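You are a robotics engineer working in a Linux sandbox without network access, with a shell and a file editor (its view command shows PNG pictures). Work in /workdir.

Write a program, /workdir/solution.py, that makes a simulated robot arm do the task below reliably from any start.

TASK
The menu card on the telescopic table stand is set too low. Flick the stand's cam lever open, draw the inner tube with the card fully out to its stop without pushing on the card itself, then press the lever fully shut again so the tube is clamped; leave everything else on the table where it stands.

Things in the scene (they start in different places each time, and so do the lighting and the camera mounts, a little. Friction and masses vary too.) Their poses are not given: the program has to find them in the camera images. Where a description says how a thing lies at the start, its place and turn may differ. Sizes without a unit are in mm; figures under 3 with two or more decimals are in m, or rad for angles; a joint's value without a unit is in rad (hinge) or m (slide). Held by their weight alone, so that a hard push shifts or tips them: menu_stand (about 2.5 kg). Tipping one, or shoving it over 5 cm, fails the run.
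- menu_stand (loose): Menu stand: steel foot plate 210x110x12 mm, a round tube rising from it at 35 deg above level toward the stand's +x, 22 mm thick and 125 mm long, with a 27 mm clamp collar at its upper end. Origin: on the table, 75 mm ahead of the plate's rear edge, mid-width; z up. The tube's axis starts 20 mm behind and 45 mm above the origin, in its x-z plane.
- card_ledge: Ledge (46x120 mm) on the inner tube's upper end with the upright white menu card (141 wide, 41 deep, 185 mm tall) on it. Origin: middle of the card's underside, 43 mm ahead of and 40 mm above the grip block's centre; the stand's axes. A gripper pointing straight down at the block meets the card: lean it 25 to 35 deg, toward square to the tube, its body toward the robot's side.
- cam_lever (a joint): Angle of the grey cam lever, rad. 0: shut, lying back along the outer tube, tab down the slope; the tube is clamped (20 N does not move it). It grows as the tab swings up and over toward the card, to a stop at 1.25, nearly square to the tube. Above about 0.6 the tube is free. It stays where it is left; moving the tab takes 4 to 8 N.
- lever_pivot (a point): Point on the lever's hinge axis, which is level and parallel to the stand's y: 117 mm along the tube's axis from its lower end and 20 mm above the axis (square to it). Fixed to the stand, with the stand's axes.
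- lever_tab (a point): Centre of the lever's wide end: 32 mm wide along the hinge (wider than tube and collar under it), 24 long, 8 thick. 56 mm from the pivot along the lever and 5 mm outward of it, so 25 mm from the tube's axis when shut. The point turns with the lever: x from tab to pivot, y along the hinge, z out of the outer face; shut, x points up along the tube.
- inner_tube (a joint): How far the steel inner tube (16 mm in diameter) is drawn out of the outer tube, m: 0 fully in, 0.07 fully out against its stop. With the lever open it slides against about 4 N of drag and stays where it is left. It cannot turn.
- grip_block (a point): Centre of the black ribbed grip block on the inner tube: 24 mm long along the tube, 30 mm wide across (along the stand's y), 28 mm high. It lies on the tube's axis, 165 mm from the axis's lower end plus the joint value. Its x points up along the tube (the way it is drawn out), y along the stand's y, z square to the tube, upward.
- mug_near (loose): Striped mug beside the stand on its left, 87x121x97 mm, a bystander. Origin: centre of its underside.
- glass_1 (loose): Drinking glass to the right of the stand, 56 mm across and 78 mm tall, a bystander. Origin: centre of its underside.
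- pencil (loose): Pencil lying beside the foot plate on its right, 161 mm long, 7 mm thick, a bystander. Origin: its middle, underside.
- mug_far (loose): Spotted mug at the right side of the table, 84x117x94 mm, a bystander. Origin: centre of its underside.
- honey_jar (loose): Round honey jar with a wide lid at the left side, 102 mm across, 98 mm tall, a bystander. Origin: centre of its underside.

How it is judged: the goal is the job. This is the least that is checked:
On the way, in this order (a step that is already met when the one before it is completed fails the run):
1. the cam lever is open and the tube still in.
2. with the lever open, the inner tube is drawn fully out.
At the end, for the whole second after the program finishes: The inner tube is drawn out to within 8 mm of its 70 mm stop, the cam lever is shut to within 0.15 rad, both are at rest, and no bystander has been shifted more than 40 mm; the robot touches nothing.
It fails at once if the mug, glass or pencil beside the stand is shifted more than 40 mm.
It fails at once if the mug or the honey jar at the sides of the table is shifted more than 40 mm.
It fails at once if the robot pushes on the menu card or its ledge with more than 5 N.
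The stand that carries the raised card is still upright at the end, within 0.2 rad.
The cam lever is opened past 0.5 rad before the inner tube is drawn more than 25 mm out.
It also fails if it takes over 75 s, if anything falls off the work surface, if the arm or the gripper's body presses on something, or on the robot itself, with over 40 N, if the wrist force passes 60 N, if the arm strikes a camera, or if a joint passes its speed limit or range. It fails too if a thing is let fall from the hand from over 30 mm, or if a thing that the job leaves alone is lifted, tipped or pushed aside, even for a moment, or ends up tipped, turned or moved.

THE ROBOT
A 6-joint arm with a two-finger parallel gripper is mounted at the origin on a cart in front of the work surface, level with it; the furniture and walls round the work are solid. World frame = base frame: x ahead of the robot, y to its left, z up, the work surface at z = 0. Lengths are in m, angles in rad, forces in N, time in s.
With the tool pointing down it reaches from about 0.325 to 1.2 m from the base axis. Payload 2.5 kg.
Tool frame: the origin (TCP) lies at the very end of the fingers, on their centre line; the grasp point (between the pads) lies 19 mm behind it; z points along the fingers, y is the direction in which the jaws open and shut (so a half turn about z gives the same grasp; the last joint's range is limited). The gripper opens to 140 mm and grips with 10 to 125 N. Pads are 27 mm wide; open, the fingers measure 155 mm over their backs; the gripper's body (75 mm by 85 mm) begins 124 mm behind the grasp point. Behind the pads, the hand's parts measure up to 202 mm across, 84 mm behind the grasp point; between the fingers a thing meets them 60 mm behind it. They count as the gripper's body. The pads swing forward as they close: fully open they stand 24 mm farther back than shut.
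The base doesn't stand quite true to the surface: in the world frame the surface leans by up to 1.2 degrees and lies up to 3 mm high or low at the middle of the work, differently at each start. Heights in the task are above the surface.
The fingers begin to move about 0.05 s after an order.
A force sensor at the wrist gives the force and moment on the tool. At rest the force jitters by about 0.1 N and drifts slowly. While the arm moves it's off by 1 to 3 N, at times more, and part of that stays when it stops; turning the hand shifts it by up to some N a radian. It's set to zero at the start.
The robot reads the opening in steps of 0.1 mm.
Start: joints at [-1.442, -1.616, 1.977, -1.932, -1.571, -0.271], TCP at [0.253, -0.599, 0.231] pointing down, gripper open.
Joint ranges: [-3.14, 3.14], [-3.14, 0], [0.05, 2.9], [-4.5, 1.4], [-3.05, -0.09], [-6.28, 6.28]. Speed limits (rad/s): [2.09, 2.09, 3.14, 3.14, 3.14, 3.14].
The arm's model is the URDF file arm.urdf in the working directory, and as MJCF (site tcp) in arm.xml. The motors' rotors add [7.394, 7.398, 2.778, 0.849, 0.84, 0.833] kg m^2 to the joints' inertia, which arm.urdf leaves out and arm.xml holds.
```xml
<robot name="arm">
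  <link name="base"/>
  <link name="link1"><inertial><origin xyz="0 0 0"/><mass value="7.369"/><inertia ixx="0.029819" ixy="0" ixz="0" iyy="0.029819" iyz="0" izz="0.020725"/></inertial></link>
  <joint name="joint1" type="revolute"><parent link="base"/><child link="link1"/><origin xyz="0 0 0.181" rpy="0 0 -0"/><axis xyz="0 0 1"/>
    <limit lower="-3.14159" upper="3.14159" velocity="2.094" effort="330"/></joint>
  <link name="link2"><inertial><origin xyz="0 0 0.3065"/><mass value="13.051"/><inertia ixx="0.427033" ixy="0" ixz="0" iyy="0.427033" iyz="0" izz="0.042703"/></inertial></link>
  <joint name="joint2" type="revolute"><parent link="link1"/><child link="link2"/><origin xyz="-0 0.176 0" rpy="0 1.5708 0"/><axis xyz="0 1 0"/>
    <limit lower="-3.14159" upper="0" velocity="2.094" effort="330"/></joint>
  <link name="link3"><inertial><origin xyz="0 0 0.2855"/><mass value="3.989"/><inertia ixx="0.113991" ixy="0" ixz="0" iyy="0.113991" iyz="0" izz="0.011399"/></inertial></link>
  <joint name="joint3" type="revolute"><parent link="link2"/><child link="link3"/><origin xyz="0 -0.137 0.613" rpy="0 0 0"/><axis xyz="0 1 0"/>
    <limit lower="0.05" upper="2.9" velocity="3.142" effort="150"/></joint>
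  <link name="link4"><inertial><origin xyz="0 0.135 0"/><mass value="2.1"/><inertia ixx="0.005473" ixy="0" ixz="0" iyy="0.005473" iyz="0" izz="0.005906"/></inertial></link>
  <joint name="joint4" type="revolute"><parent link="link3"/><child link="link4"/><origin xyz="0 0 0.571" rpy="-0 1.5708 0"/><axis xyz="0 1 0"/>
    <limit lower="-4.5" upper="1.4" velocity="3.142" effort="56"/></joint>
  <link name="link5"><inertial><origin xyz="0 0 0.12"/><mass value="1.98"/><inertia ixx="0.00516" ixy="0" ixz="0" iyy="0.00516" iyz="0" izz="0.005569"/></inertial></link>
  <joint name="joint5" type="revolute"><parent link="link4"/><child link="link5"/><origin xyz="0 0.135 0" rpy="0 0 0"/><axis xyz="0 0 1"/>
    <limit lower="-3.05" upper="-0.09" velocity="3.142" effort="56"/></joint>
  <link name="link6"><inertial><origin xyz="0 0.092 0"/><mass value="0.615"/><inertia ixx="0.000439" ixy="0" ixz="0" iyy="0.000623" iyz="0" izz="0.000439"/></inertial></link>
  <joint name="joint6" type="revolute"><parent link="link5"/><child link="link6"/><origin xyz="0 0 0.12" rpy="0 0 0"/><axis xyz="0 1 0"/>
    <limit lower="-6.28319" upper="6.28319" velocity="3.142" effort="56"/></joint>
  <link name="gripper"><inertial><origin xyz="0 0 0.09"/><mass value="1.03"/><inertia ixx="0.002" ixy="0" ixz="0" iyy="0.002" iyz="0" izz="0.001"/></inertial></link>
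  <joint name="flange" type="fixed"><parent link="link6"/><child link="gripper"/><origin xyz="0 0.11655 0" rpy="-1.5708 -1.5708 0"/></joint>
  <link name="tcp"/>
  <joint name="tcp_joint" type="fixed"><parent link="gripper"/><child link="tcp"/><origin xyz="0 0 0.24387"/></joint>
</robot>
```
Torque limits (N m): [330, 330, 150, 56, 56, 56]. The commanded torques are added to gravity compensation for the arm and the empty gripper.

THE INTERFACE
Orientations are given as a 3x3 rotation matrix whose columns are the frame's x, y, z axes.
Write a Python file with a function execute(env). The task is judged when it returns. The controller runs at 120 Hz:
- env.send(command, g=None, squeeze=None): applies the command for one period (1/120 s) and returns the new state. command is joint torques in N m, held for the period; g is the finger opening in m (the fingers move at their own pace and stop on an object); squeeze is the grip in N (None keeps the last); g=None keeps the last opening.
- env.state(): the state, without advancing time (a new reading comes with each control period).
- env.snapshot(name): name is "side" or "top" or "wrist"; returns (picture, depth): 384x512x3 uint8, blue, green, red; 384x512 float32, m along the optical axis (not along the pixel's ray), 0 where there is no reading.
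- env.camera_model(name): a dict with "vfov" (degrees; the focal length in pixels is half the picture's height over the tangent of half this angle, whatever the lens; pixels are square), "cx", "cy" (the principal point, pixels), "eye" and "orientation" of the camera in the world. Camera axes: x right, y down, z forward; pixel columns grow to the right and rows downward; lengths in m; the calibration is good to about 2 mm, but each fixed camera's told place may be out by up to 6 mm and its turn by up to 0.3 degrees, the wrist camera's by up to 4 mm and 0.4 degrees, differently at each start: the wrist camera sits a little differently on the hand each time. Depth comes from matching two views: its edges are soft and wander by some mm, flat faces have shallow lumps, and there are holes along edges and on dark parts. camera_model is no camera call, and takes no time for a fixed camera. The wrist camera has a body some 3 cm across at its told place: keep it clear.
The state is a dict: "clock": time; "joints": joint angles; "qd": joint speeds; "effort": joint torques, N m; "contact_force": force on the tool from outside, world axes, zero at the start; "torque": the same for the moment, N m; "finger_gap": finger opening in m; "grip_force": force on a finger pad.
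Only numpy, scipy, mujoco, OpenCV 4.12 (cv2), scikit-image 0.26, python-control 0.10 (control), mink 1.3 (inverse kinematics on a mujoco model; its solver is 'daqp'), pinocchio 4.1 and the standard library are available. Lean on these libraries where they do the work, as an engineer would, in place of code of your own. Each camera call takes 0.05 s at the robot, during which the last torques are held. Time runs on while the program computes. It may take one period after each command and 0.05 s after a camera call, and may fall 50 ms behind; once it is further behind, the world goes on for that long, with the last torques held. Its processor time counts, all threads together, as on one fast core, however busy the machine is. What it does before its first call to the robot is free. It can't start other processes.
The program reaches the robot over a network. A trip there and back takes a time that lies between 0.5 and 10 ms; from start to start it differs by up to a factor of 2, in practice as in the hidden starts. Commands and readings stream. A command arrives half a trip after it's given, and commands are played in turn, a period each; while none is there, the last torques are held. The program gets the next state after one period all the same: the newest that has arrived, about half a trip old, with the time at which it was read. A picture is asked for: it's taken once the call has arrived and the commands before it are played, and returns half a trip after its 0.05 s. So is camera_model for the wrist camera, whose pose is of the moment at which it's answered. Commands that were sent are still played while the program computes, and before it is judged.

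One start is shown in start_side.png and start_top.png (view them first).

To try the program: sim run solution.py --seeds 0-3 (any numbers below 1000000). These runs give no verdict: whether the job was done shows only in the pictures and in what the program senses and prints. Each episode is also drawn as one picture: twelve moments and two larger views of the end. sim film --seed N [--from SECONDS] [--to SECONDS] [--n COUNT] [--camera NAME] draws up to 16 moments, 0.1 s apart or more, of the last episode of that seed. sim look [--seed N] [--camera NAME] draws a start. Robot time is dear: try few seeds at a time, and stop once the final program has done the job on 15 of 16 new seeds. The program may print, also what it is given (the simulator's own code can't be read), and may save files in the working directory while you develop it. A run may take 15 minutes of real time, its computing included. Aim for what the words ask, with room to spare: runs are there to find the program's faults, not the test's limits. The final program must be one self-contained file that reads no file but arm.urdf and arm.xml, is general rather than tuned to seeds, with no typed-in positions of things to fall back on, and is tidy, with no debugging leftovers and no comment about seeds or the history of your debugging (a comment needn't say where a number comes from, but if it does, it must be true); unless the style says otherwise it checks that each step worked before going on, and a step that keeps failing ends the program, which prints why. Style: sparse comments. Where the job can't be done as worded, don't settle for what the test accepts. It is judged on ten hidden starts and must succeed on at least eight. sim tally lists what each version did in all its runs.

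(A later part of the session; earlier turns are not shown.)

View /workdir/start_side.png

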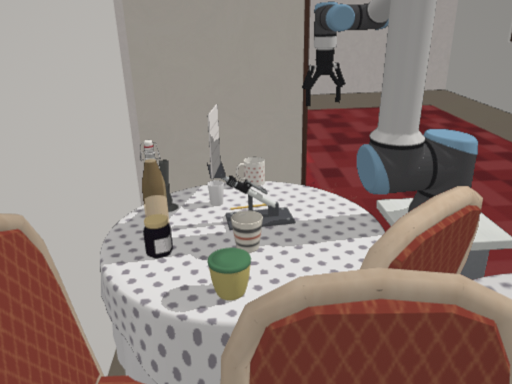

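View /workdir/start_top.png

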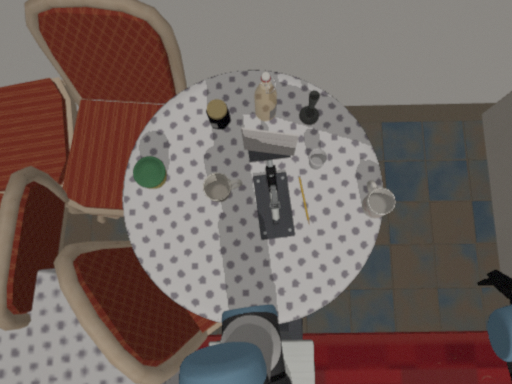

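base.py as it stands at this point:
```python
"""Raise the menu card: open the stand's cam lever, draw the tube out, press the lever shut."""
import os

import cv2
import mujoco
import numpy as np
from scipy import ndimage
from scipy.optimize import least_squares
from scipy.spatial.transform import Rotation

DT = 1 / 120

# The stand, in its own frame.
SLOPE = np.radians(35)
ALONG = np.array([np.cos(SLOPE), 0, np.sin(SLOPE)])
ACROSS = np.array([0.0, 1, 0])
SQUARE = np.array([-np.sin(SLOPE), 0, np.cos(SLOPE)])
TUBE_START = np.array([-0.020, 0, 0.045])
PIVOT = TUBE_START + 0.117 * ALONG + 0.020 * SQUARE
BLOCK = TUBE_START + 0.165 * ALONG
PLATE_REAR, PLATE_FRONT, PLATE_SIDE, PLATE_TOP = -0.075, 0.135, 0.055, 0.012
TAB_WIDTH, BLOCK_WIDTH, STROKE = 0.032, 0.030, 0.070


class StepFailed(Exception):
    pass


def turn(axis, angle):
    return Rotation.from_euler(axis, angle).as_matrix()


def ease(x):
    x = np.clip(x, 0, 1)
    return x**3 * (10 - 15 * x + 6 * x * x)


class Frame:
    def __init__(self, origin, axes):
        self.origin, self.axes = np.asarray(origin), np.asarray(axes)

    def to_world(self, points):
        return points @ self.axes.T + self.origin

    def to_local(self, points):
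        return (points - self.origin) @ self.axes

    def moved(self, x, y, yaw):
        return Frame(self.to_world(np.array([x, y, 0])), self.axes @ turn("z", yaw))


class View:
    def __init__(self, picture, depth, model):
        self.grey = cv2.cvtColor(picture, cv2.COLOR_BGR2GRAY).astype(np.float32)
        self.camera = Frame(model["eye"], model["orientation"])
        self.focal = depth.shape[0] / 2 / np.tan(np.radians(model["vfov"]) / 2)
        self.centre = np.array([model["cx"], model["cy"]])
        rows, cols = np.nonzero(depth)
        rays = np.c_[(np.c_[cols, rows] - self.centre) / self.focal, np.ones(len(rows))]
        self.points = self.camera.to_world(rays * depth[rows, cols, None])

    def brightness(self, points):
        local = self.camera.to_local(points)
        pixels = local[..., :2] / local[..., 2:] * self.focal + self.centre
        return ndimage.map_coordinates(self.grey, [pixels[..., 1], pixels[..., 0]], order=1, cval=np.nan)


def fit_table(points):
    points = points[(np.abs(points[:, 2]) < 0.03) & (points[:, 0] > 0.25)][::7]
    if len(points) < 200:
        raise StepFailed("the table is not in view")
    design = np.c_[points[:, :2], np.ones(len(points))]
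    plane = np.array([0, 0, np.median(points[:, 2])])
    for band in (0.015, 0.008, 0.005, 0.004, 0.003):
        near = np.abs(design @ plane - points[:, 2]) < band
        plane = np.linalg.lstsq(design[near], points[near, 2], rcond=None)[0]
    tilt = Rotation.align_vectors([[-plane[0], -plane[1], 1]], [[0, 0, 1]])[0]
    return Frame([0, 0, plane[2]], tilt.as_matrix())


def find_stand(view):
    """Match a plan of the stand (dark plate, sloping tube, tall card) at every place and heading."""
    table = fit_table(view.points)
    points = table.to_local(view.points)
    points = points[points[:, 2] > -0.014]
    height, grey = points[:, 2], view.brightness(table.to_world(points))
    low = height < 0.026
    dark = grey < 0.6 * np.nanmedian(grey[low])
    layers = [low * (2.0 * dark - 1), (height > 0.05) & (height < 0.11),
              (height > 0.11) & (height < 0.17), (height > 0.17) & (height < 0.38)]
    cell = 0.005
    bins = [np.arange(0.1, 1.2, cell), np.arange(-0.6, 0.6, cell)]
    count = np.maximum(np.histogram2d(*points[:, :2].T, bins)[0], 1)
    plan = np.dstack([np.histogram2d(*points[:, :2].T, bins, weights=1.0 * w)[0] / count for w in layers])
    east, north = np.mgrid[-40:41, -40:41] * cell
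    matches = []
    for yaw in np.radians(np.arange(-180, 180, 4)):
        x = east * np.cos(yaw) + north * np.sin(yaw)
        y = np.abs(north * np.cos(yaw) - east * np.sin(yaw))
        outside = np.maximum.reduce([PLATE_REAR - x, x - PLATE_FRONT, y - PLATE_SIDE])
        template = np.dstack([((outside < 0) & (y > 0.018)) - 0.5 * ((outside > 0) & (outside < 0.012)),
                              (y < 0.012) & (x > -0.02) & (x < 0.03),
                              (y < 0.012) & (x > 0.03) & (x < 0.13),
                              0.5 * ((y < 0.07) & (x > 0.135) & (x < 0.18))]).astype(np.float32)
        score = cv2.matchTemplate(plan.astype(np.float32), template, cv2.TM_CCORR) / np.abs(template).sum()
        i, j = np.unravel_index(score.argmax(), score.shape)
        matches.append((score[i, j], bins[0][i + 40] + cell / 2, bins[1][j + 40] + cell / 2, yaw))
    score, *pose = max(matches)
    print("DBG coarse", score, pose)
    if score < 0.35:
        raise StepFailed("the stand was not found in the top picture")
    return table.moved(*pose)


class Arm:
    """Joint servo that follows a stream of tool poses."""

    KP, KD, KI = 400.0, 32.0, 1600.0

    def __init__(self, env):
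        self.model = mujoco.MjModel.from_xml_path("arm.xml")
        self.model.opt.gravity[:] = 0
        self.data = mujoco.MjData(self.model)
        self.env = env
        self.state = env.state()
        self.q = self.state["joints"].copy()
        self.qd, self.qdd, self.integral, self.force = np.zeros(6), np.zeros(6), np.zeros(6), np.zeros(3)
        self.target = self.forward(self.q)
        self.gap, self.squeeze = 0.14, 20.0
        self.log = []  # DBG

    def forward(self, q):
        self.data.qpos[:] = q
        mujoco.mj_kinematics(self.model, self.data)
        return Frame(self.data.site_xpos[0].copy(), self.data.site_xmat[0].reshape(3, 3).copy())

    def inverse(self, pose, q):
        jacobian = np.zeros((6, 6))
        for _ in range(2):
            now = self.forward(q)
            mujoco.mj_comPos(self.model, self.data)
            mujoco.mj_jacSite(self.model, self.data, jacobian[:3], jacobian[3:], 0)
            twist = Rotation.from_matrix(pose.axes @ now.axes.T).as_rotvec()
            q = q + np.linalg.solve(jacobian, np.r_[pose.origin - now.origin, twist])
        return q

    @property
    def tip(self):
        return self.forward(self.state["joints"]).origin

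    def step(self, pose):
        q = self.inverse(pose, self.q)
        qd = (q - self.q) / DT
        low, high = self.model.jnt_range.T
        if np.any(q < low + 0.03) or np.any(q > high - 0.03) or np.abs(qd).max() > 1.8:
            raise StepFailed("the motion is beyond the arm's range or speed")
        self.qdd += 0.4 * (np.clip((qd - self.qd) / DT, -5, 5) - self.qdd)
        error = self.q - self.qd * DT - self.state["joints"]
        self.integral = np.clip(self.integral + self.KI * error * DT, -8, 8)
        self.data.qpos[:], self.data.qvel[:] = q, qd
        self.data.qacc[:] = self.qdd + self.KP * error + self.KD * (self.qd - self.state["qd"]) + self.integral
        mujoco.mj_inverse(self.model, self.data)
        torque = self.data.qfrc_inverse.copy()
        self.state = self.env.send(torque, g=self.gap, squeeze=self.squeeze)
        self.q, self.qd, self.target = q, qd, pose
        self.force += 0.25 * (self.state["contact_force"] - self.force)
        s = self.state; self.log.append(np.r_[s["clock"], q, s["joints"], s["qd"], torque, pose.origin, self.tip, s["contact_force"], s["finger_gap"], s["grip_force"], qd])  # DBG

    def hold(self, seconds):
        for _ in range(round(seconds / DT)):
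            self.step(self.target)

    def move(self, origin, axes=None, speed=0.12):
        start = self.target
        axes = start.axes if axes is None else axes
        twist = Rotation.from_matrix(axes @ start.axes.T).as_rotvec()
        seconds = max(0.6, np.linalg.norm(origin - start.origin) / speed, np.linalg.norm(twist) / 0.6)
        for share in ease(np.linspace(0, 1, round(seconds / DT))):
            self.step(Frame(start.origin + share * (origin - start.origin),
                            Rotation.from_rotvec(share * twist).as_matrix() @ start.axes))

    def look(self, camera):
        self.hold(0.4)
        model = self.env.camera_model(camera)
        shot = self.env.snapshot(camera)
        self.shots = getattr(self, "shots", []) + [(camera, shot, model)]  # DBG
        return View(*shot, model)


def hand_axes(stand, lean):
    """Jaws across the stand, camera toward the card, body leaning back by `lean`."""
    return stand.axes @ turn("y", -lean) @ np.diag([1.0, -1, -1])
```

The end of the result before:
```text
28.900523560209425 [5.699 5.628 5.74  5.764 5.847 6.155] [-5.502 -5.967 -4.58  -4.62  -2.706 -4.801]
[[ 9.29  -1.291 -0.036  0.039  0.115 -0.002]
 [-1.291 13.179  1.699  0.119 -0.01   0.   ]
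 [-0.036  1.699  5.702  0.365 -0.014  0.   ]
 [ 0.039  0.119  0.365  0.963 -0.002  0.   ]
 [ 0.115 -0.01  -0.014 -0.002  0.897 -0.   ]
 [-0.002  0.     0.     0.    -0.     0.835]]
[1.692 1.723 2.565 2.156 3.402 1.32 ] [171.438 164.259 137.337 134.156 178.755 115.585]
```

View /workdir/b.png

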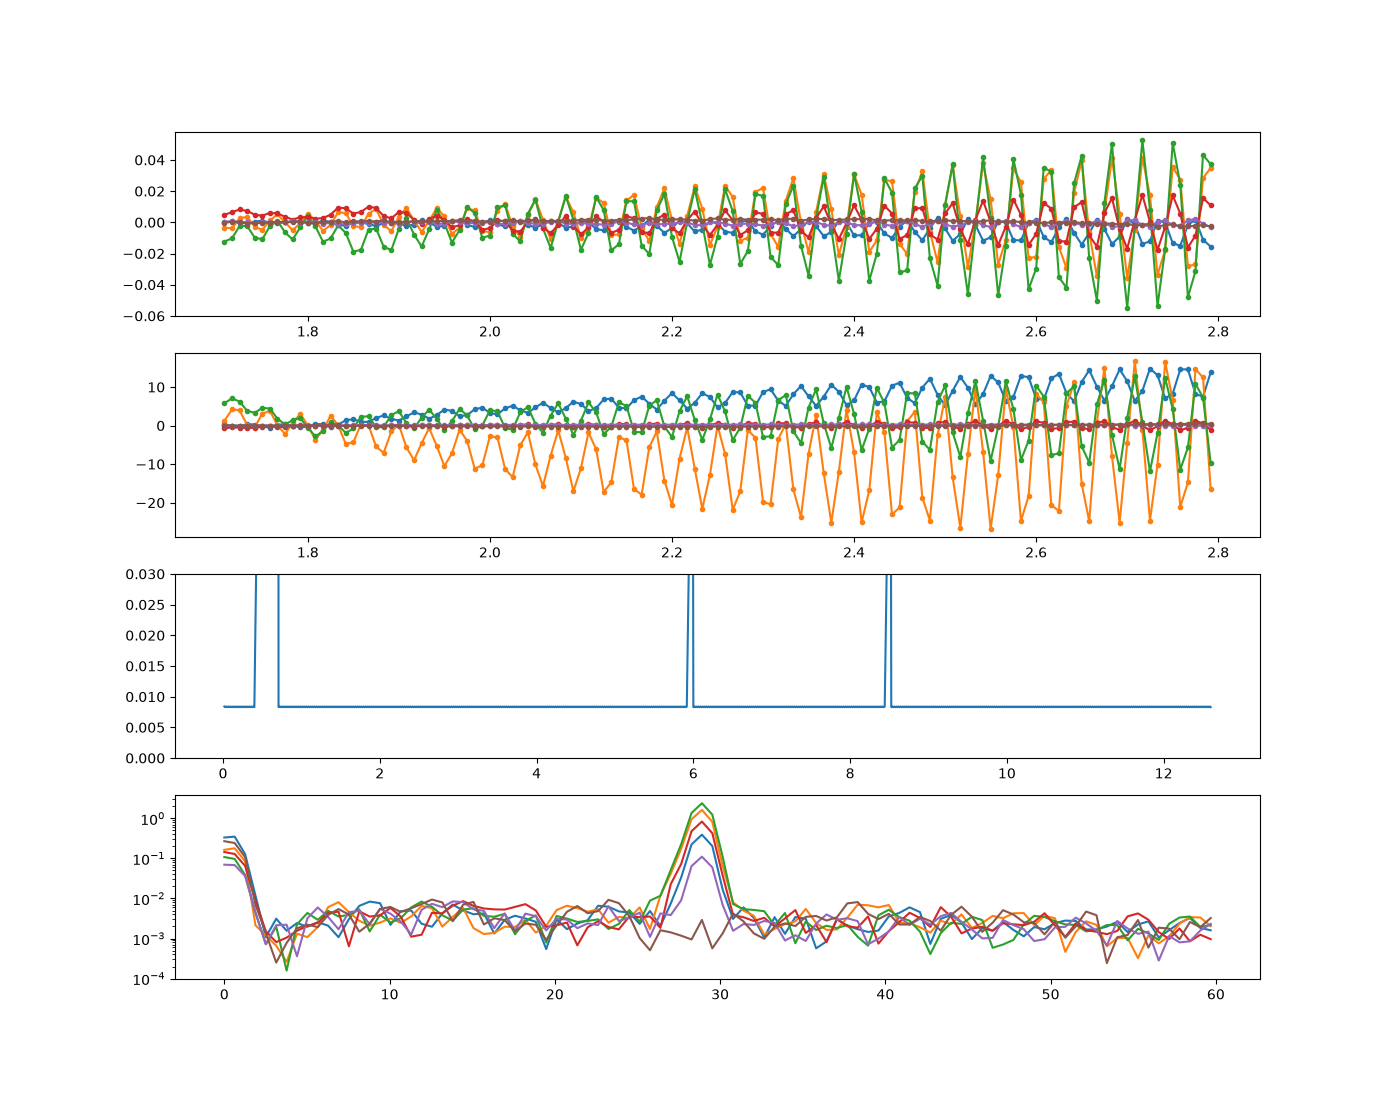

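```bash
cd /workdir; python3 - <<'E'
s=open('base.py').read()
s=s[:s.index('class Arm')].replace('import os\n\n','').replace("from scipy import ndimage\n","")
a=s.index('class View');b=s.index('def fit_table')
s=s[:a]+'''class View:
    """A picture as world points with their grey levels."""

    def __init__(self, picture, depth, model):
        focal = depth.shape[0] / 2 / np.tan(np.radians(model["vfov"]) / 2)
        rows, cols = np.nonzero(depth)
        rays = np.c_[(cols - model["cx"]) / focal, (rows - model["cy"]) / focal, np.ones(len(rows))]
        self.points = Frame(model["eye"], model["orientation"]).to_world(rays * depth[rows, cols, None])
        self.grey = cv2.cvtColor(picture, cv2.COLOR_BGR2GRAY)[rows, cols]


'''+s[b:]
s=s.replace('''    points = points[points[:, 2] > -0.014]
    height, grey = points[:, 2], view.brightness(table.to_world(points))
''','''    above = points[:, 2] > -0.014
    points, height, grey = points[above], points[above, 2], view.grey[above]
''').replace('nanmedian','median')
s=s.replace("np.maximum.reduce([PLATE_REAR - x, x - PLATE_FRONT, y - PLATE_SIDE])","outside_plate(x, y)")
s=s.replace('''STROKE = 0.032, 0.030, 0.070
''','''STROKE = 0.032, 0.030, 0.070
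LEVER_LENGTH, TAB_MIDDLE, TAB_FACE = 0.056, 0.005, 0.009
LEDGE_REAR = BLOCK[0] + 0.043 - 0.046 / 2
LEVER_OPEN, LEVER_FREE, LEVER_SHUT = 0.95, 0.72, 0.08

# The hand, relative to the stand.
NEAR_VIEW, FAR_VIEW = np.array([0, 0, 0.20]), np.array([0.03, 0, 0.34])
TRAVEL_HEIGHT = 0.45
LEVER_LEAN, BLOCK_LEAN = np.radians(14), np.radians(30)
WIDE_GAP, READY_GAP, GRASP_DEPTH, PAD_WIDTH = 0.14, 0.06, 0.014, 0.027
''').replace("DT = 1 / 120\n","DT = 1 / 120\nATTEMPTS = 3\nLAST_ATTEMPT_TIME = 60.0\n")
s=s.replace('''class Frame:''','''def outside_plate(x, y):
    return np.maximum.reduce([PLATE_REAR - x, x - PLATE_FRONT, np.abs(y) - PLATE_SIDE])


def tab_point(angle, outward):
    return PIVOT + turn("y", angle) @ (outward * SQUARE - LEVER_LENGTH * ALONG)


def hand_axes(stand, lean):
    """Jaws across the stand, camera toward the card, body leaning back by `lean`."""
    return stand.axes @ turn("y", -lean) @ np.diag([1.0, -1, -1])


class Frame:''')
s+='''def refine_stand(view, guess):
    """Fit the step that the foot plate's rim makes in a close depth picture."""
    x, y, _ = guess.to_local(view.points).T
    outside = outside_plate(x, y)
    table = fit_table(view.points[(outside > 0.02) & (outside < 0.16)])
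    heading = guess.axes[:, 0] @ table.axes
    stand = table.moved(*table.to_local(guess.origin)[:2], np.arctan2(heading[1], heading[0]))
    points = view.points[np.abs(outside) < 0.025][::3]
    points = points[np.abs(stand.to_local(points)[:, 2]) < 0.02]
    if len(points) < 1000:
        raise StepFailed("the foot plate is not in the wrist camera's view")

    def misfit(params, softness):
        x, y, z = stand.moved(*params[:3]).to_local(points).T
        return z - PLATE_TOP / 2 * (1 - np.tanh((outside_plate(x, y) - params[3]) / softness))

    params = np.zeros(4)
    for softness in (0.008, 0.003):
        fit = least_squares(misfit, params, args=(softness,), loss="soft_l1", f_scale=0.002,
                            x_scale=[0.01, 0.01, 0.1, 0.01], ftol=1e-4, max_nfev=15)
        params = fit.x
    print("DBG fine", params.round(4), np.abs(fit.fun).mean().round(5))
    if np.abs(fit.fun).mean() > 0.0025:
        raise StepFailed("the wrist camera's picture does not match the foot plate")
    return stand.moved(*params[:3])


def measure_lever(view, stand):
    points = stand.to_local(view.points) - PIVOT
    back, up = -points @ ALONG, points @ SQUARE
    radius = np.hypot(back, up)
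    tab = (np.abs(points[:, 1]) < 0.011) & (np.abs(radius - LEVER_LENGTH) < 0.008) & (up > 0) & (back > 0)
    if tab.sum() < 30:
        raise StepFailed("the lever's tab cannot be seen")
    return np.median(np.arctan2(up[tab], back[tab]) - np.arcsin(TAB_FACE / radius[tab]))


def measure_tube(view, stand):
    x, y, z = stand.to_local(view.points).T
    ledge = (np.abs(np.abs(y) - 0.04) < 0.012) & (x > 0.11) & (x < 0.23) & (z > 0.16) & (z < 0.24)
    if ledge.sum() < 30:
        raise StepFailed("the card's ledge cannot be seen")
    return (np.percentile(x[ledge], 3) - LEDGE_REAR) / ALONG[0]


class Arm:
    """Joint servo that follows a stream of tool poses."""

    KP, KD, KI = 350.0, 32.0, 1200.0

    def __init__(self, env):
        self.model = mujoco.MjModel.from_xml_path("arm.xml")
        self.model.opt.gravity[:] = 0
        self.data = mujoco.MjData(self.model)
        self.env = env
        self.state = env.state()
        self.q = self.state["joints"].copy()
        self.qd, self.qdd, self.speed, self.integral = np.zeros((4, 6))
        self.reading, self.zero = np.zeros((2, 3))
        self.target = self.forward(self.q)
        self.gap, self.squeeze = WIDE_GAP, 20.0
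        self.log, self.shots = [], []  # DBG

    @property
    def tip(self):
        return self.forward(self.state["joints"]).origin

    @property
    def force(self):
        return self.reading - self.zero

    def forward(self, q):
        self.data.qpos[:] = q
        mujoco.mj_kinematics(self.model, self.data)
        return Frame(self.data.site_xpos[0].copy(), self.data.site_xmat[0].reshape(3, 3).copy())

    def inverse(self, pose):
        q, jacobian = self.q, np.zeros((6, 6))
        for _ in range(2):
            now = self.forward(q)
            mujoco.mj_comPos(self.model, self.data)
            mujoco.mj_jacSite(self.model, self.data, jacobian[:3], jacobian[3:], 0)
            twist = Rotation.from_matrix(pose.axes @ now.axes.T).as_rotvec()
            q = q + np.linalg.solve(jacobian, np.r_[pose.origin - now.origin, twist])
        return q

    def accelerate(self, qdd):
        self.data.qpos[:], self.data.qvel[:], self.data.qacc[:] = self.q, self.qd, qdd + self.integral
        mujoco.mj_inverse(self.model, self.data)
        before = self.state
        self.state = self.env.send(self.data.qfrc_inverse.copy(), g=self.gap, squeeze=self.squeeze)
        # Speeds are predicted and gently corrected: raw ones would feed the arm's resonance.
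        self.speed += qdd * DT
        periods = round((self.state["clock"] - before["clock"]) / DT)
        if periods:
            self.speed += 0.35 * ((self.state["joints"] - before["joints"]) / (periods * DT) - self.speed)
        self.reading += 0.25 * (self.state["contact_force"] - self.reading)
        s = self.state; self.log.append(np.r_[s["clock"], self.q, s["joints"], s["qd"], self.data.qfrc_inverse, self.target.origin, self.tip, s["contact_force"], s["finger_gap"], s["grip_force"], self.qd])  # DBG

    def step(self, pose):
        q = self.inverse(pose)
        qd = (q - self.q) / DT
        low, high = self.model.jnt_range.T
        if np.any(q < low + 0.03) or np.any(q > high - 0.03) or np.abs(qd).max() > 1.8:
            raise StepFailed("the motion is beyond the arm's range or speed")
        self.qdd += 0.3 * (np.clip((qd - self.qd) / DT, -5, 5) - self.qdd)
        error = self.q - self.qd * DT - self.state["joints"]
        self.integral = np.clip(self.integral + self.KI * error * DT, -8, 8)
        self.accelerate(self.qdd + self.KP * error + self.KD * (self.qd - self.speed))
        self.q, self.qd, self.target = q, qd, pose

    def shift(self, offset):
        self.step(Frame(self.target.origin + offset, self.target.axes))

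    def hold(self, seconds):
        for _ in range(round(seconds / DT)):
            self.step(self.target)

    def tare(self):
        self.hold(0.3)
        self.zero = self.reading.copy()

    def look(self, camera):
        self.hold(0.4)
        model = self.env.camera_model(camera)
        self.accelerate(np.zeros(6))
        shot = self.env.snapshot(camera)
        self.shots.append((camera, shot, model))  # DBG
        return View(*shot, model)

    def move(self, origin, axes=None, speed=0.12, limit=15.0):
        start, load = self.target, self.force
        axes = start.axes if axes is None else axes
        twist = Rotation.from_matrix(axes @ start.axes.T).as_rotvec()
        seconds = max(0.7, np.linalg.norm(origin - start.origin) / speed, np.linalg.norm(twist) / 0.5)
        for share in ease(np.linspace(0, 1, round(seconds / DT))):
            self.step(Frame(start.origin + share * (origin - start.origin),
                            Rotation.from_rotvec(share * twist).as_matrix() @ start.axes))
            if np.linalg.norm(self.force - load) > limit:
                raise StepFailed("the hand met something on its way")

    def give(self, force, deadband):
        """One period's motion that yields to a force."""
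        size = np.linalg.norm(force)
        return force / max(size, deadband) * np.clip(0.002 * (size - deadband), 0, 0.015) * DT

    def follow(self, path, length, speed, limit):
        """Move parallel to path(distance), yielding sideways, until the resistance passes `limit`.

        Returns whether it did, and the median resistance on the way.
        """
        done, pace, resistances = 0.0, 0.0, [0.0]
        while done < length and resistances[-1] < limit:
            pace = min(speed, pace + 0.08 * DT, 0.003 + np.sqrt(0.12 * (length - done)))
            advance = path(done + pace * DT) - path(done)
            done += pace * DT
            tangent = advance / np.linalg.norm(advance)
            self.shift(advance + self.give(self.force - tangent * (self.force @ tangent), 1.2))
            resistances.append(-self.force @ tangent)
        print("DBG follow", round(done, 4), round(length, 4), np.median(resistances).round(1), max(resistances).__round__(1), self.state["clock"])
        return resistances[-1] >= limit, np.median(resistances)

    def relax(self):
        for _ in range(round(0.5 / DT)):
            self.shift(self.give(self.force, 1.5))

    def set_gap(self, gap):
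        self.gap = gap
        for _ in range(round(2.5 / DT)):
            if abs(self.state["finger_gap"] - gap) < 0.003:
                return
            self.hold(DT)
        raise StepFailed("the fingers are blocked")

    def grasp(self, point, axes, width, squeeze):
        """Come in along the fingers and close slowly, letting the part centre the hand."""
        self.gap, self.squeeze = READY_GAP, squeeze
        self.move(point - 0.05 * axes[:, 2], axes)
        self.set_gap(READY_GAP)
        self.tare()
        self.move(point + GRASP_DEPTH * axes[:, 2], speed=0.045, limit=7.0)
        self.tare()
        jaws = axes[:, 1]
        for gap in np.linspace(width + 0.016, width - 0.012, round(1.8 / DT)):
            self.gap = gap
            self.shift(self.give(jaws * (self.force @ jaws), 0.4))
        self.gap = 0.0
        self.relax()
        print("DBG grasp", self.state["finger_gap"], self.state["grip_force"], ((self.tip - point) @ axes).round(4))
        if abs(self.state["finger_gap"] - width) > 0.004:
            raise StepFailed(f"the fingers closed to {self.state['finger_gap']:.3f} m, not {width:.3f} m")

    def withdraw(self):
        self.relax()
        if self.state["finger_gap"] > 0.005:
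            self.set_gap(READY_GAP)
        self.move(self.target.origin - 0.06 * self.target.axes[:, 2], limit=np.inf)


class Job:
    def __init__(self, env):
        self.arm = Arm(env)
        self.stand = None
        self.lever = None

    def view_from(self, place):
        self.arm.move(self.stand.to_world(place), hand_axes(self.stand, LEVER_LEAN))
        self.arm.set_gap(WIDE_GAP)
        view = self.arm.look("wrist")
        self.stand = refine_stand(view, self.stand)
        self.arm.hold(0.15)
        return view

    def inspect_lever(self):
        view = self.view_from(NEAR_VIEW)
        self.lever = measure_lever(view, self.stand)
        print(f"lever at {self.lever:.2f} rad")

    def check_tube_out(self):
        view = self.view_from(FAR_VIEW)
        drawn = measure_tube(view, self.stand)
        print(f"tube out by {1000 * drawn:.1f} mm")
        if drawn < STROKE - 0.006:
            raise StepFailed("the tube is not fully out")

    def locate(self):
        self.stand = find_stand(self.arm.look("top"))

    def approach(self):
        arm = self.arm
        arm.hold(0.2)
        arm.move(np.r_[arm.target.origin[:2], TRAVEL_HEIGHT], speed=0.18)
        arm.move(np.r_[self.stand.origin[:2], TRAVEL_HEIGHT], hand_axes(self.stand, LEVER_LEAN), speed=0.25)
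        self.inspect_lever()

    def open_lever(self):
        arm, stand, angle = self.arm, self.stand, self.lever

        def arc(distance):
            return stand.to_world(tab_point(angle + distance / LEVER_LENGTH, TAB_MIDDLE))

        try:
            # A light pinch lets the tab swivel between the pads.
            arm.grasp(arc(0), hand_axes(stand, LEVER_LEAN), TAB_WIDTH, squeeze=20.0)
            arm.follow(arc, (LEVER_OPEN - angle) * LEVER_LENGTH, speed=0.02, limit=14.0)
        finally:
            arm.withdraw()
            self.inspect_lever()
        if self.lever < LEVER_FREE:
            raise StepFailed("the lever did not open far enough")

    def draw_tube(self):
        arm, stand = self.arm, self.stand
        drawn = measure_tube(self.view_from(FAR_VIEW), self.stand) if self.tube_handled else 0.0

        def line(distance):
            return stand.to_world(BLOCK + distance * ALONG)

        try:
            self.tube_handled = True
            arm.grasp(line(drawn), hand_axes(stand, BLOCK_LEAN), BLOCK_WIDTH, squeeze=40.0)
            t0 = arm.tip  # DBG
            stopped, drag = arm.follow(line, STROKE - 0.005 - drawn, speed=0.025, limit=11.0)
            if not stopped:
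                stopped, _ = arm.follow(line, 0.010, speed=0.004, limit=max(drag, 4.0) + 2.5)
            print("DBG travel", ((arm.tip - t0) @ stand.axes @ np.c_[ALONG, [0, 1, 0], SQUARE]).round(4))
        finally:
            arm.withdraw()
        if not stopped:
            raise StepFailed("the tube's stop was not felt")
        self.check_tube_out()

    def shut_lever(self):
        self.inspect_lever()
        arm, stand, angle = self.arm, self.stand, self.lever + 0.25
        axes = hand_axes(stand, LEVER_LEAN)

        def arc_from(start):
            # The front edge of the closed fingertips rides on the tab's face.
            return lambda distance: (stand.to_world(tab_point(start - distance / LEVER_LENGTH, TAB_FACE))
                                     - 0.4 * PAD_WIDTH * axes[:, 0])

        arm.set_gap(0.0)
        try:
            arm.move(arc_from(angle)(0), speed=0.04, limit=7.0)
            arm.tare()
            stopped, _ = arm.follow(arc_from(angle), (angle - 0.12) * LEVER_LENGTH, speed=0.02, limit=13.0)
            if not stopped:
                stopped, _ = arm.follow(arc_from(0.12), 0.018, speed=0.006, limit=13.0)
        finally:
            arm.withdraw()
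        self.inspect_lever()
        if not stopped or self.lever > LEVER_SHUT:
            raise StepFailed("the lever is not fully shut")

    def attempt(self, step):
        for _ in range(ATTEMPTS):
            try:
                step()
                return True
            except StepFailed as reason:
                print(f"{step.__name__}: {reason}")
                self.arm.hold(0.2)
            if self.arm.state["clock"] > LAST_ATTEMPT_TIME:
                print("no time is left to try again")
                break
        return False


def execute(env):
    job = Job(env)
    for step in (job.locate, job.approach, job.open_lever, job.draw_tube, job.shut_lever, job.check_tube_out):
        if not job.attempt(step):
            print(f"giving up: {step.__name__} keeps failing")
            break
    else:
        print("the card is raised and the tube is clamped")
    job.arm.hold(0.4)
    job.arm.accelerate(np.zeros(6))
    import pickle; arm = job.arm; pickle.dump((arm.shots, np.array(arm.log), job.stand.origin, job.stand.axes), open("d/r_%d.pkl" % (abs(arm.shots[0][2]['eye'][0]) * 1e7), "wb")); print("DBG file %d" % (abs(arm.shots[0][2]['eye'][0]) * 1e7), "q3max", np.array(arm.log)[:, 3].max())
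'''
s=s.replace("        self.lever = None\n","        self.lever = None\n        self.tube_handled = False\n").replace("ACROSS = np.array([0.0, 1, 0])\n","")
open('dev.py','w').write(s)
E
python3 - <<'E'
from dev import *
import pickle,glob,time
sh,L,o,A=pickle.load(open(glob.glob('d/w_*')[0],'rb'))
st=find_stand(View(*sh[0][1],sh[0][2]));v=View(*sh[1][1],sh[1][2]);t=time.time();st=refine_stand(v,st);print(time.time()-t,st.origin,st.axes[:,2],A[:,2])
r=[]
for s in sh[1:]:
    v=View(*s[1],s[2]);m=s[2]
    for f in(measure_lever,measure_tube):
        try:print(f(v,st))
        except Exception as e:print(e)
    im=cv2.resize(s[1][0],None,fx=3,fy=3,interpolation=cv2.INTER_CUBIC)
    P=[[x,y,.012] for x in(-.075,.135) for y in(-.055,.055)]+[tab_point(0,.009)+a*ALONG+[0,y,0] for a in(-.012,.012) for y in(-.016,.016)]+[BLOCK+.014*SQUARE+a*ALONG+[0,y,0] for a in(-.012,.012) for y in(-.015,.015)]
    c=Frame(m['eye'],m['orientation']).to_local(st.to_world(np.array(P)));px=c[:,:2]/c[:,2:]*192/np.tan(np.radians(m['vfov']/2))+[m['cx'],m['cy']]
    for p in px:cv2.circle(im,tuple(np.round(p*3+1).astype(int)),3,(0,0,255),-1)
    r.append(im[:,450:1050])
cv2.imwrite('a.png',np.hstack(r))
E
```

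View /workdir/a.png

```text
DBG coarse 0.7380542 [np.float64(0.5175000000000003), np.float64(-0.04749999999999949), np.float64(-0.3490658503988659)]
DBG fine [-0.0085 -0.0001  0.0137 -0.    ] 0.00078
0.12525367736816406 [ 0.50950095 -0.04468483  0.00332193] [ 4.06688960e-04 -1.65814402e-02  9.99862436e-01] [-8.03840224e-05 -1.03093709e-02  9.99946854e-01]
0.0074255483240554115
0.0055802580157613135
0.00138023045395827
the card's ledge cannot be seen
the lever's tab cannot be seen
0.006727430862346821
```

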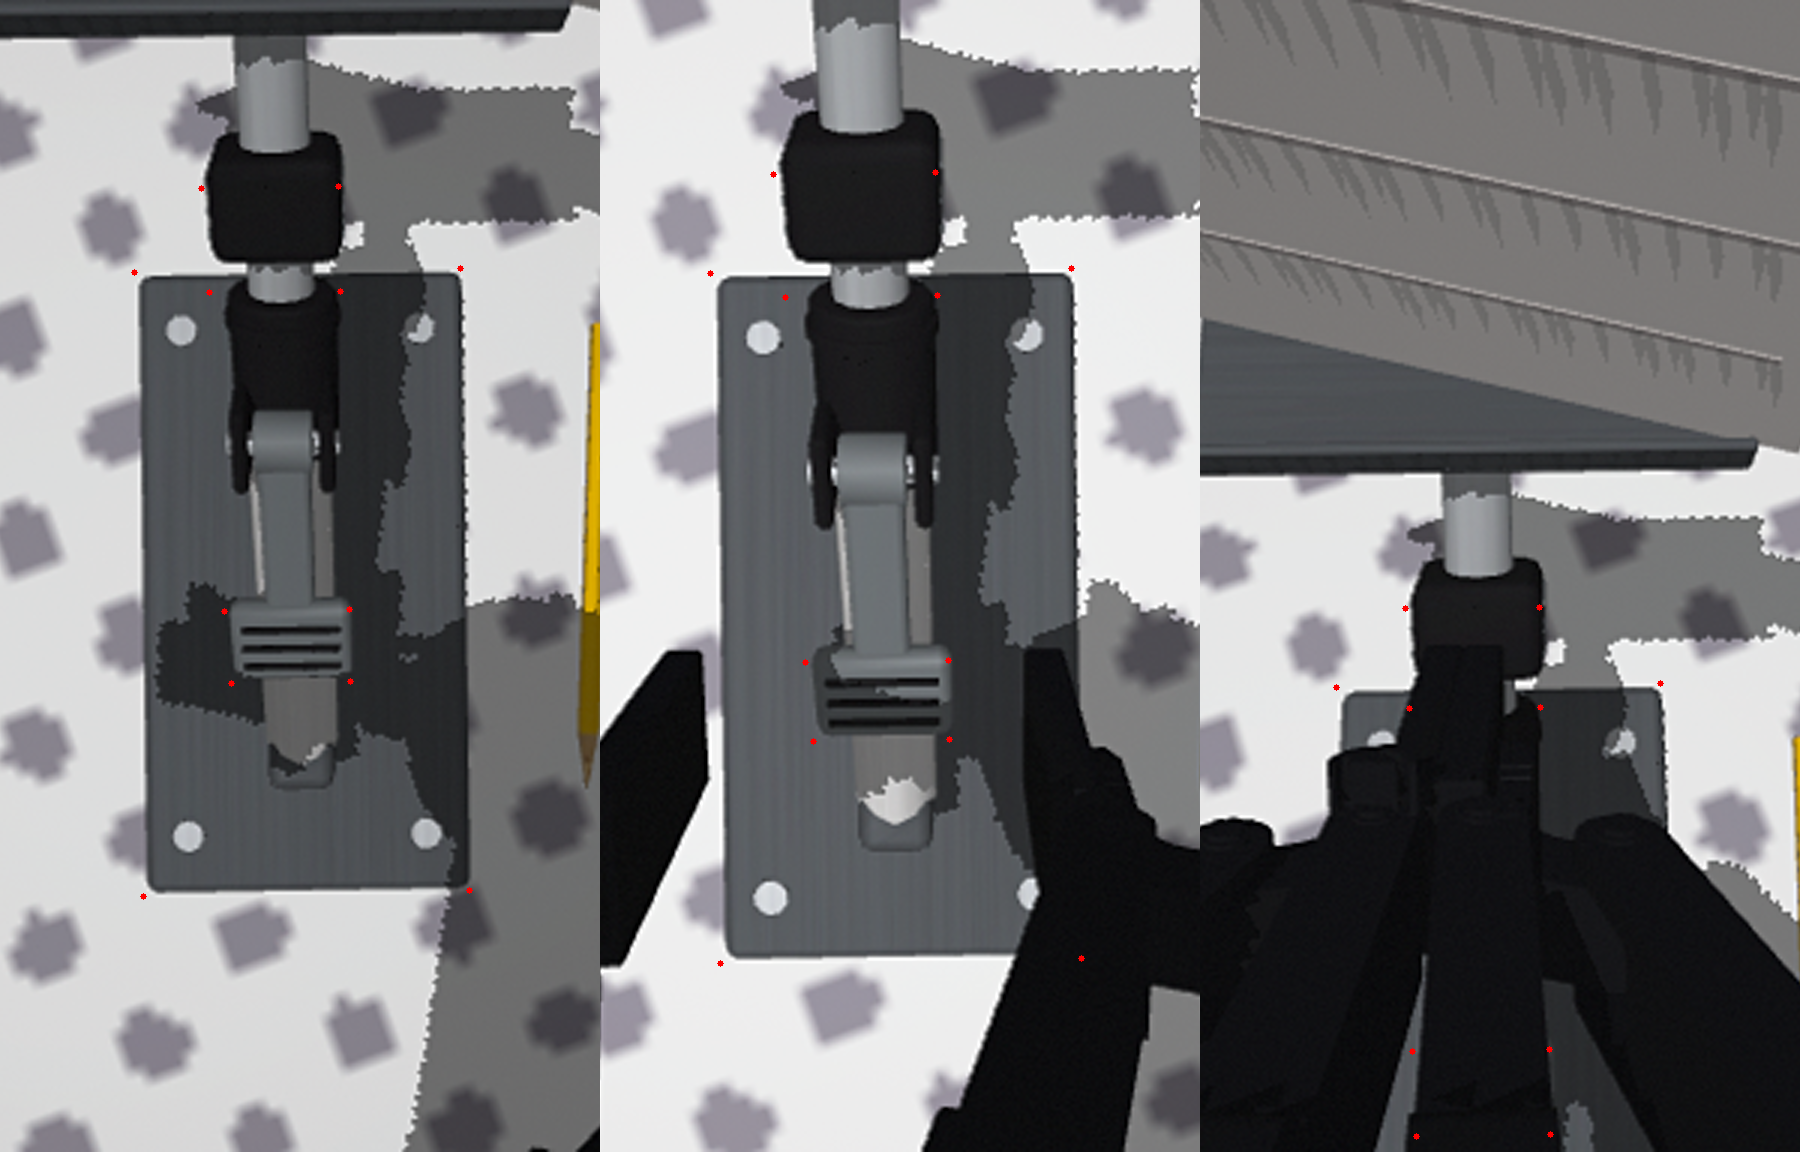

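```bash
cd /workdir; python3 - <<'E'
s=open('dev.py').read()
s=s.replace("        self.tube_handled = False\n","        self.drawn = None\n").replace("            self.tube_handled = True\n","")
s=s.replace('''        arm, stand = self.arm, self.stand
        drawn = measure_tube(self.view_from(FAR_VIEW), self.stand) if self.tube_handled else 0.0
''','''        arm, stand, drawn = self.arm, self.stand, self.drawn
''')
a=s.index("    def check_tube_out");b=s.index("    def locate")
s=s[:a]+'''    def inspect_tube(self):
        view = self.view_from(FAR_VIEW)
        self.drawn = measure_tube(view, self.stand)
        print(f"tube out by {1000 * self.drawn:.1f} mm")

    def check_tube_out(self):
        self.inspect_tube()
        if self.drawn < TUBE_OUT:
            raise StepFailed("the tube is not fully out")

'''+s[b:]
s=s.replace("speed=0.25)\n","speed=0.25)\n        self.inspect_tube()\n").replace("STROKE - 0.005 - drawn","STROKE - 0.006 - drawn").replace("line, 0.010,","line, 0.013,")
s=s.replace('''        if not stopped:
            raise StepFailed("the tube's stop was not felt")
        self.check_tube_out()
''','''            self.inspect_tube()
        if not stopped or self.drawn < TUBE_OUT:
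            raise StepFailed("the tube did not reach its stop")
''').replace("0.95, 0.72, 0.08\n","0.95, 0.72, 0.08\nTUBE_OUT = STROKE - 0.006\n")
open('dev.py','w').write(s)
E
cat > pl.py <<'E'
from dev import *
import pickle,glob,sys,os,matplotlib.pyplot as p
fs=sorted(glob.glob('d/r_*'),key=os.path.getmtime)[-int(sys.argv[1]):] if len(sys.argv[1])<3 else ['d/r_%s.pkl'%a for a in sys.argv[1:]]
f,a=p.subplots(2*len(fs),figsize=(18,max(9,4.5*len(fs))),tight_layout=True)
for i,n in enumerate(fs):
    sh,L,o,A=pickle.load(open(n,'rb'));t=L[:,0]
    a[2*i].plot(t,L[:,31:34]@A@np.c_[ALONG,[0,1,0],SQUARE],lw=.7);a[2*i].grid();a[2*i].set_title(n)
    a[2*i+1].plot(t,(L[:,28:31]-o)@A,t,L[:,34],t,L[:,35]/200);a[2*i+1].set_ylim(-.03,.25);a[2*i+1].grid()
p.savefig('b.png')
E
sim run dev.py --seeds 0; python3 pl.py 1
```

View /workdir/b.png

```text
seed 0: ran (73.28 s, 0.27 s of it while the program computed)
  peaks (forces smoothed over 0.04 s; joint_speed as a share of its limit): {'wrist_N': 13.88, 'joint_speed': 0.43}
  printed:
    DBG coarse 0.7196406 [np.float64(0.5175000000000003), np.float64(-0.04749999999999949), np.float64(-0.3490658503988659)]
    DBG fine [-0.0097  0.0004  0.0166 -0.0002] 0.00101
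    tube out by 10.5 mm
    DBG fine [ 0.0007 -0.0005 -0.0031 -0.0001] 0.00079
    lever at 0.00 rad
    DBG grasp 0.030987999999999998 20.45442044734955 [0.     0.0002 0.0138]
    DBG follow 0.0531 0.0531 10.0 10.4 15.8583
    DBG fine [-0.0004 -0.0006  0.0029 -0.0001] 0.0008
    lever at 0.77 rad
    DBG grasp 0.028321 40.90883016586304 [-0.0005  0.0002  0.0136]
    DBG follow 0.0536 0.0535 5.3 6.7 26.4917
    DBG follow 0.013 0.013 3.7 5.2 29.7667
    DBG travel [ 0.0666 -0.0007 -0.018 ]
    DBG fine [ 0.0301 -0.0009  0.0098 -0.0004] 0.00094
    tube out by 49.4 mm
    draw_tube: the tube did not reach its stop
    DBG grasp 0.028321 40.56265711784363 [-0.0011  0.001   0.0132]
    DBG follow 0.0146 0.0146 5.3 6.4 40.6333
    DBG follow 0.013 0.013 4.6 5.7 43.9083
    DBG travel [ 0.0282 -0.     -0.0041]
    DBG fine [ 0.0078 -0.0009  0.0017 -0.0003] 0.00098
    tube out by 70.1 mm
    draw_tube: the tube did not reach its stop
    DBG grasp 0.028448 39.46392595767975 [-0.0009  0.0001  0.0131]
    DBG follow 0.0 -0.0061 0.0 0.0 53.7
    DBG follow 0.004 0.013 3.6 6.5 54.725
    DBG travel [ 0.0036 -0.0001 -0.0017]
    DBG fine [ 0.002   0.0007  0.0043 -0.0003] 0.001
    tube out by 71.7 mm
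    DBG fine [ 0.0005 -0.0012 -0.0063 -0.0001] 0.00078
    lever at 0.77 rad
    DBG follow 0.0505 0.0505 3.6 4.9 65.1083
    DBG follow 0.0087 0.018 5.0 13.3 66.5917
    DBG fine [-0.      0.0003  0.0022  0.0001] 0.00077
    lever at 0.00 rad
    DBG fine [ 0.0003  0.0008  0.0012 -0.0002] 0.001
    tube out by 71.0 mm
    the card is raised and the tube is clamped
    DBG file 3495803 q3max 2.502872302424574
seed 0 drawn, picture: /workdir/pics/film_9_0.png
1 run
```

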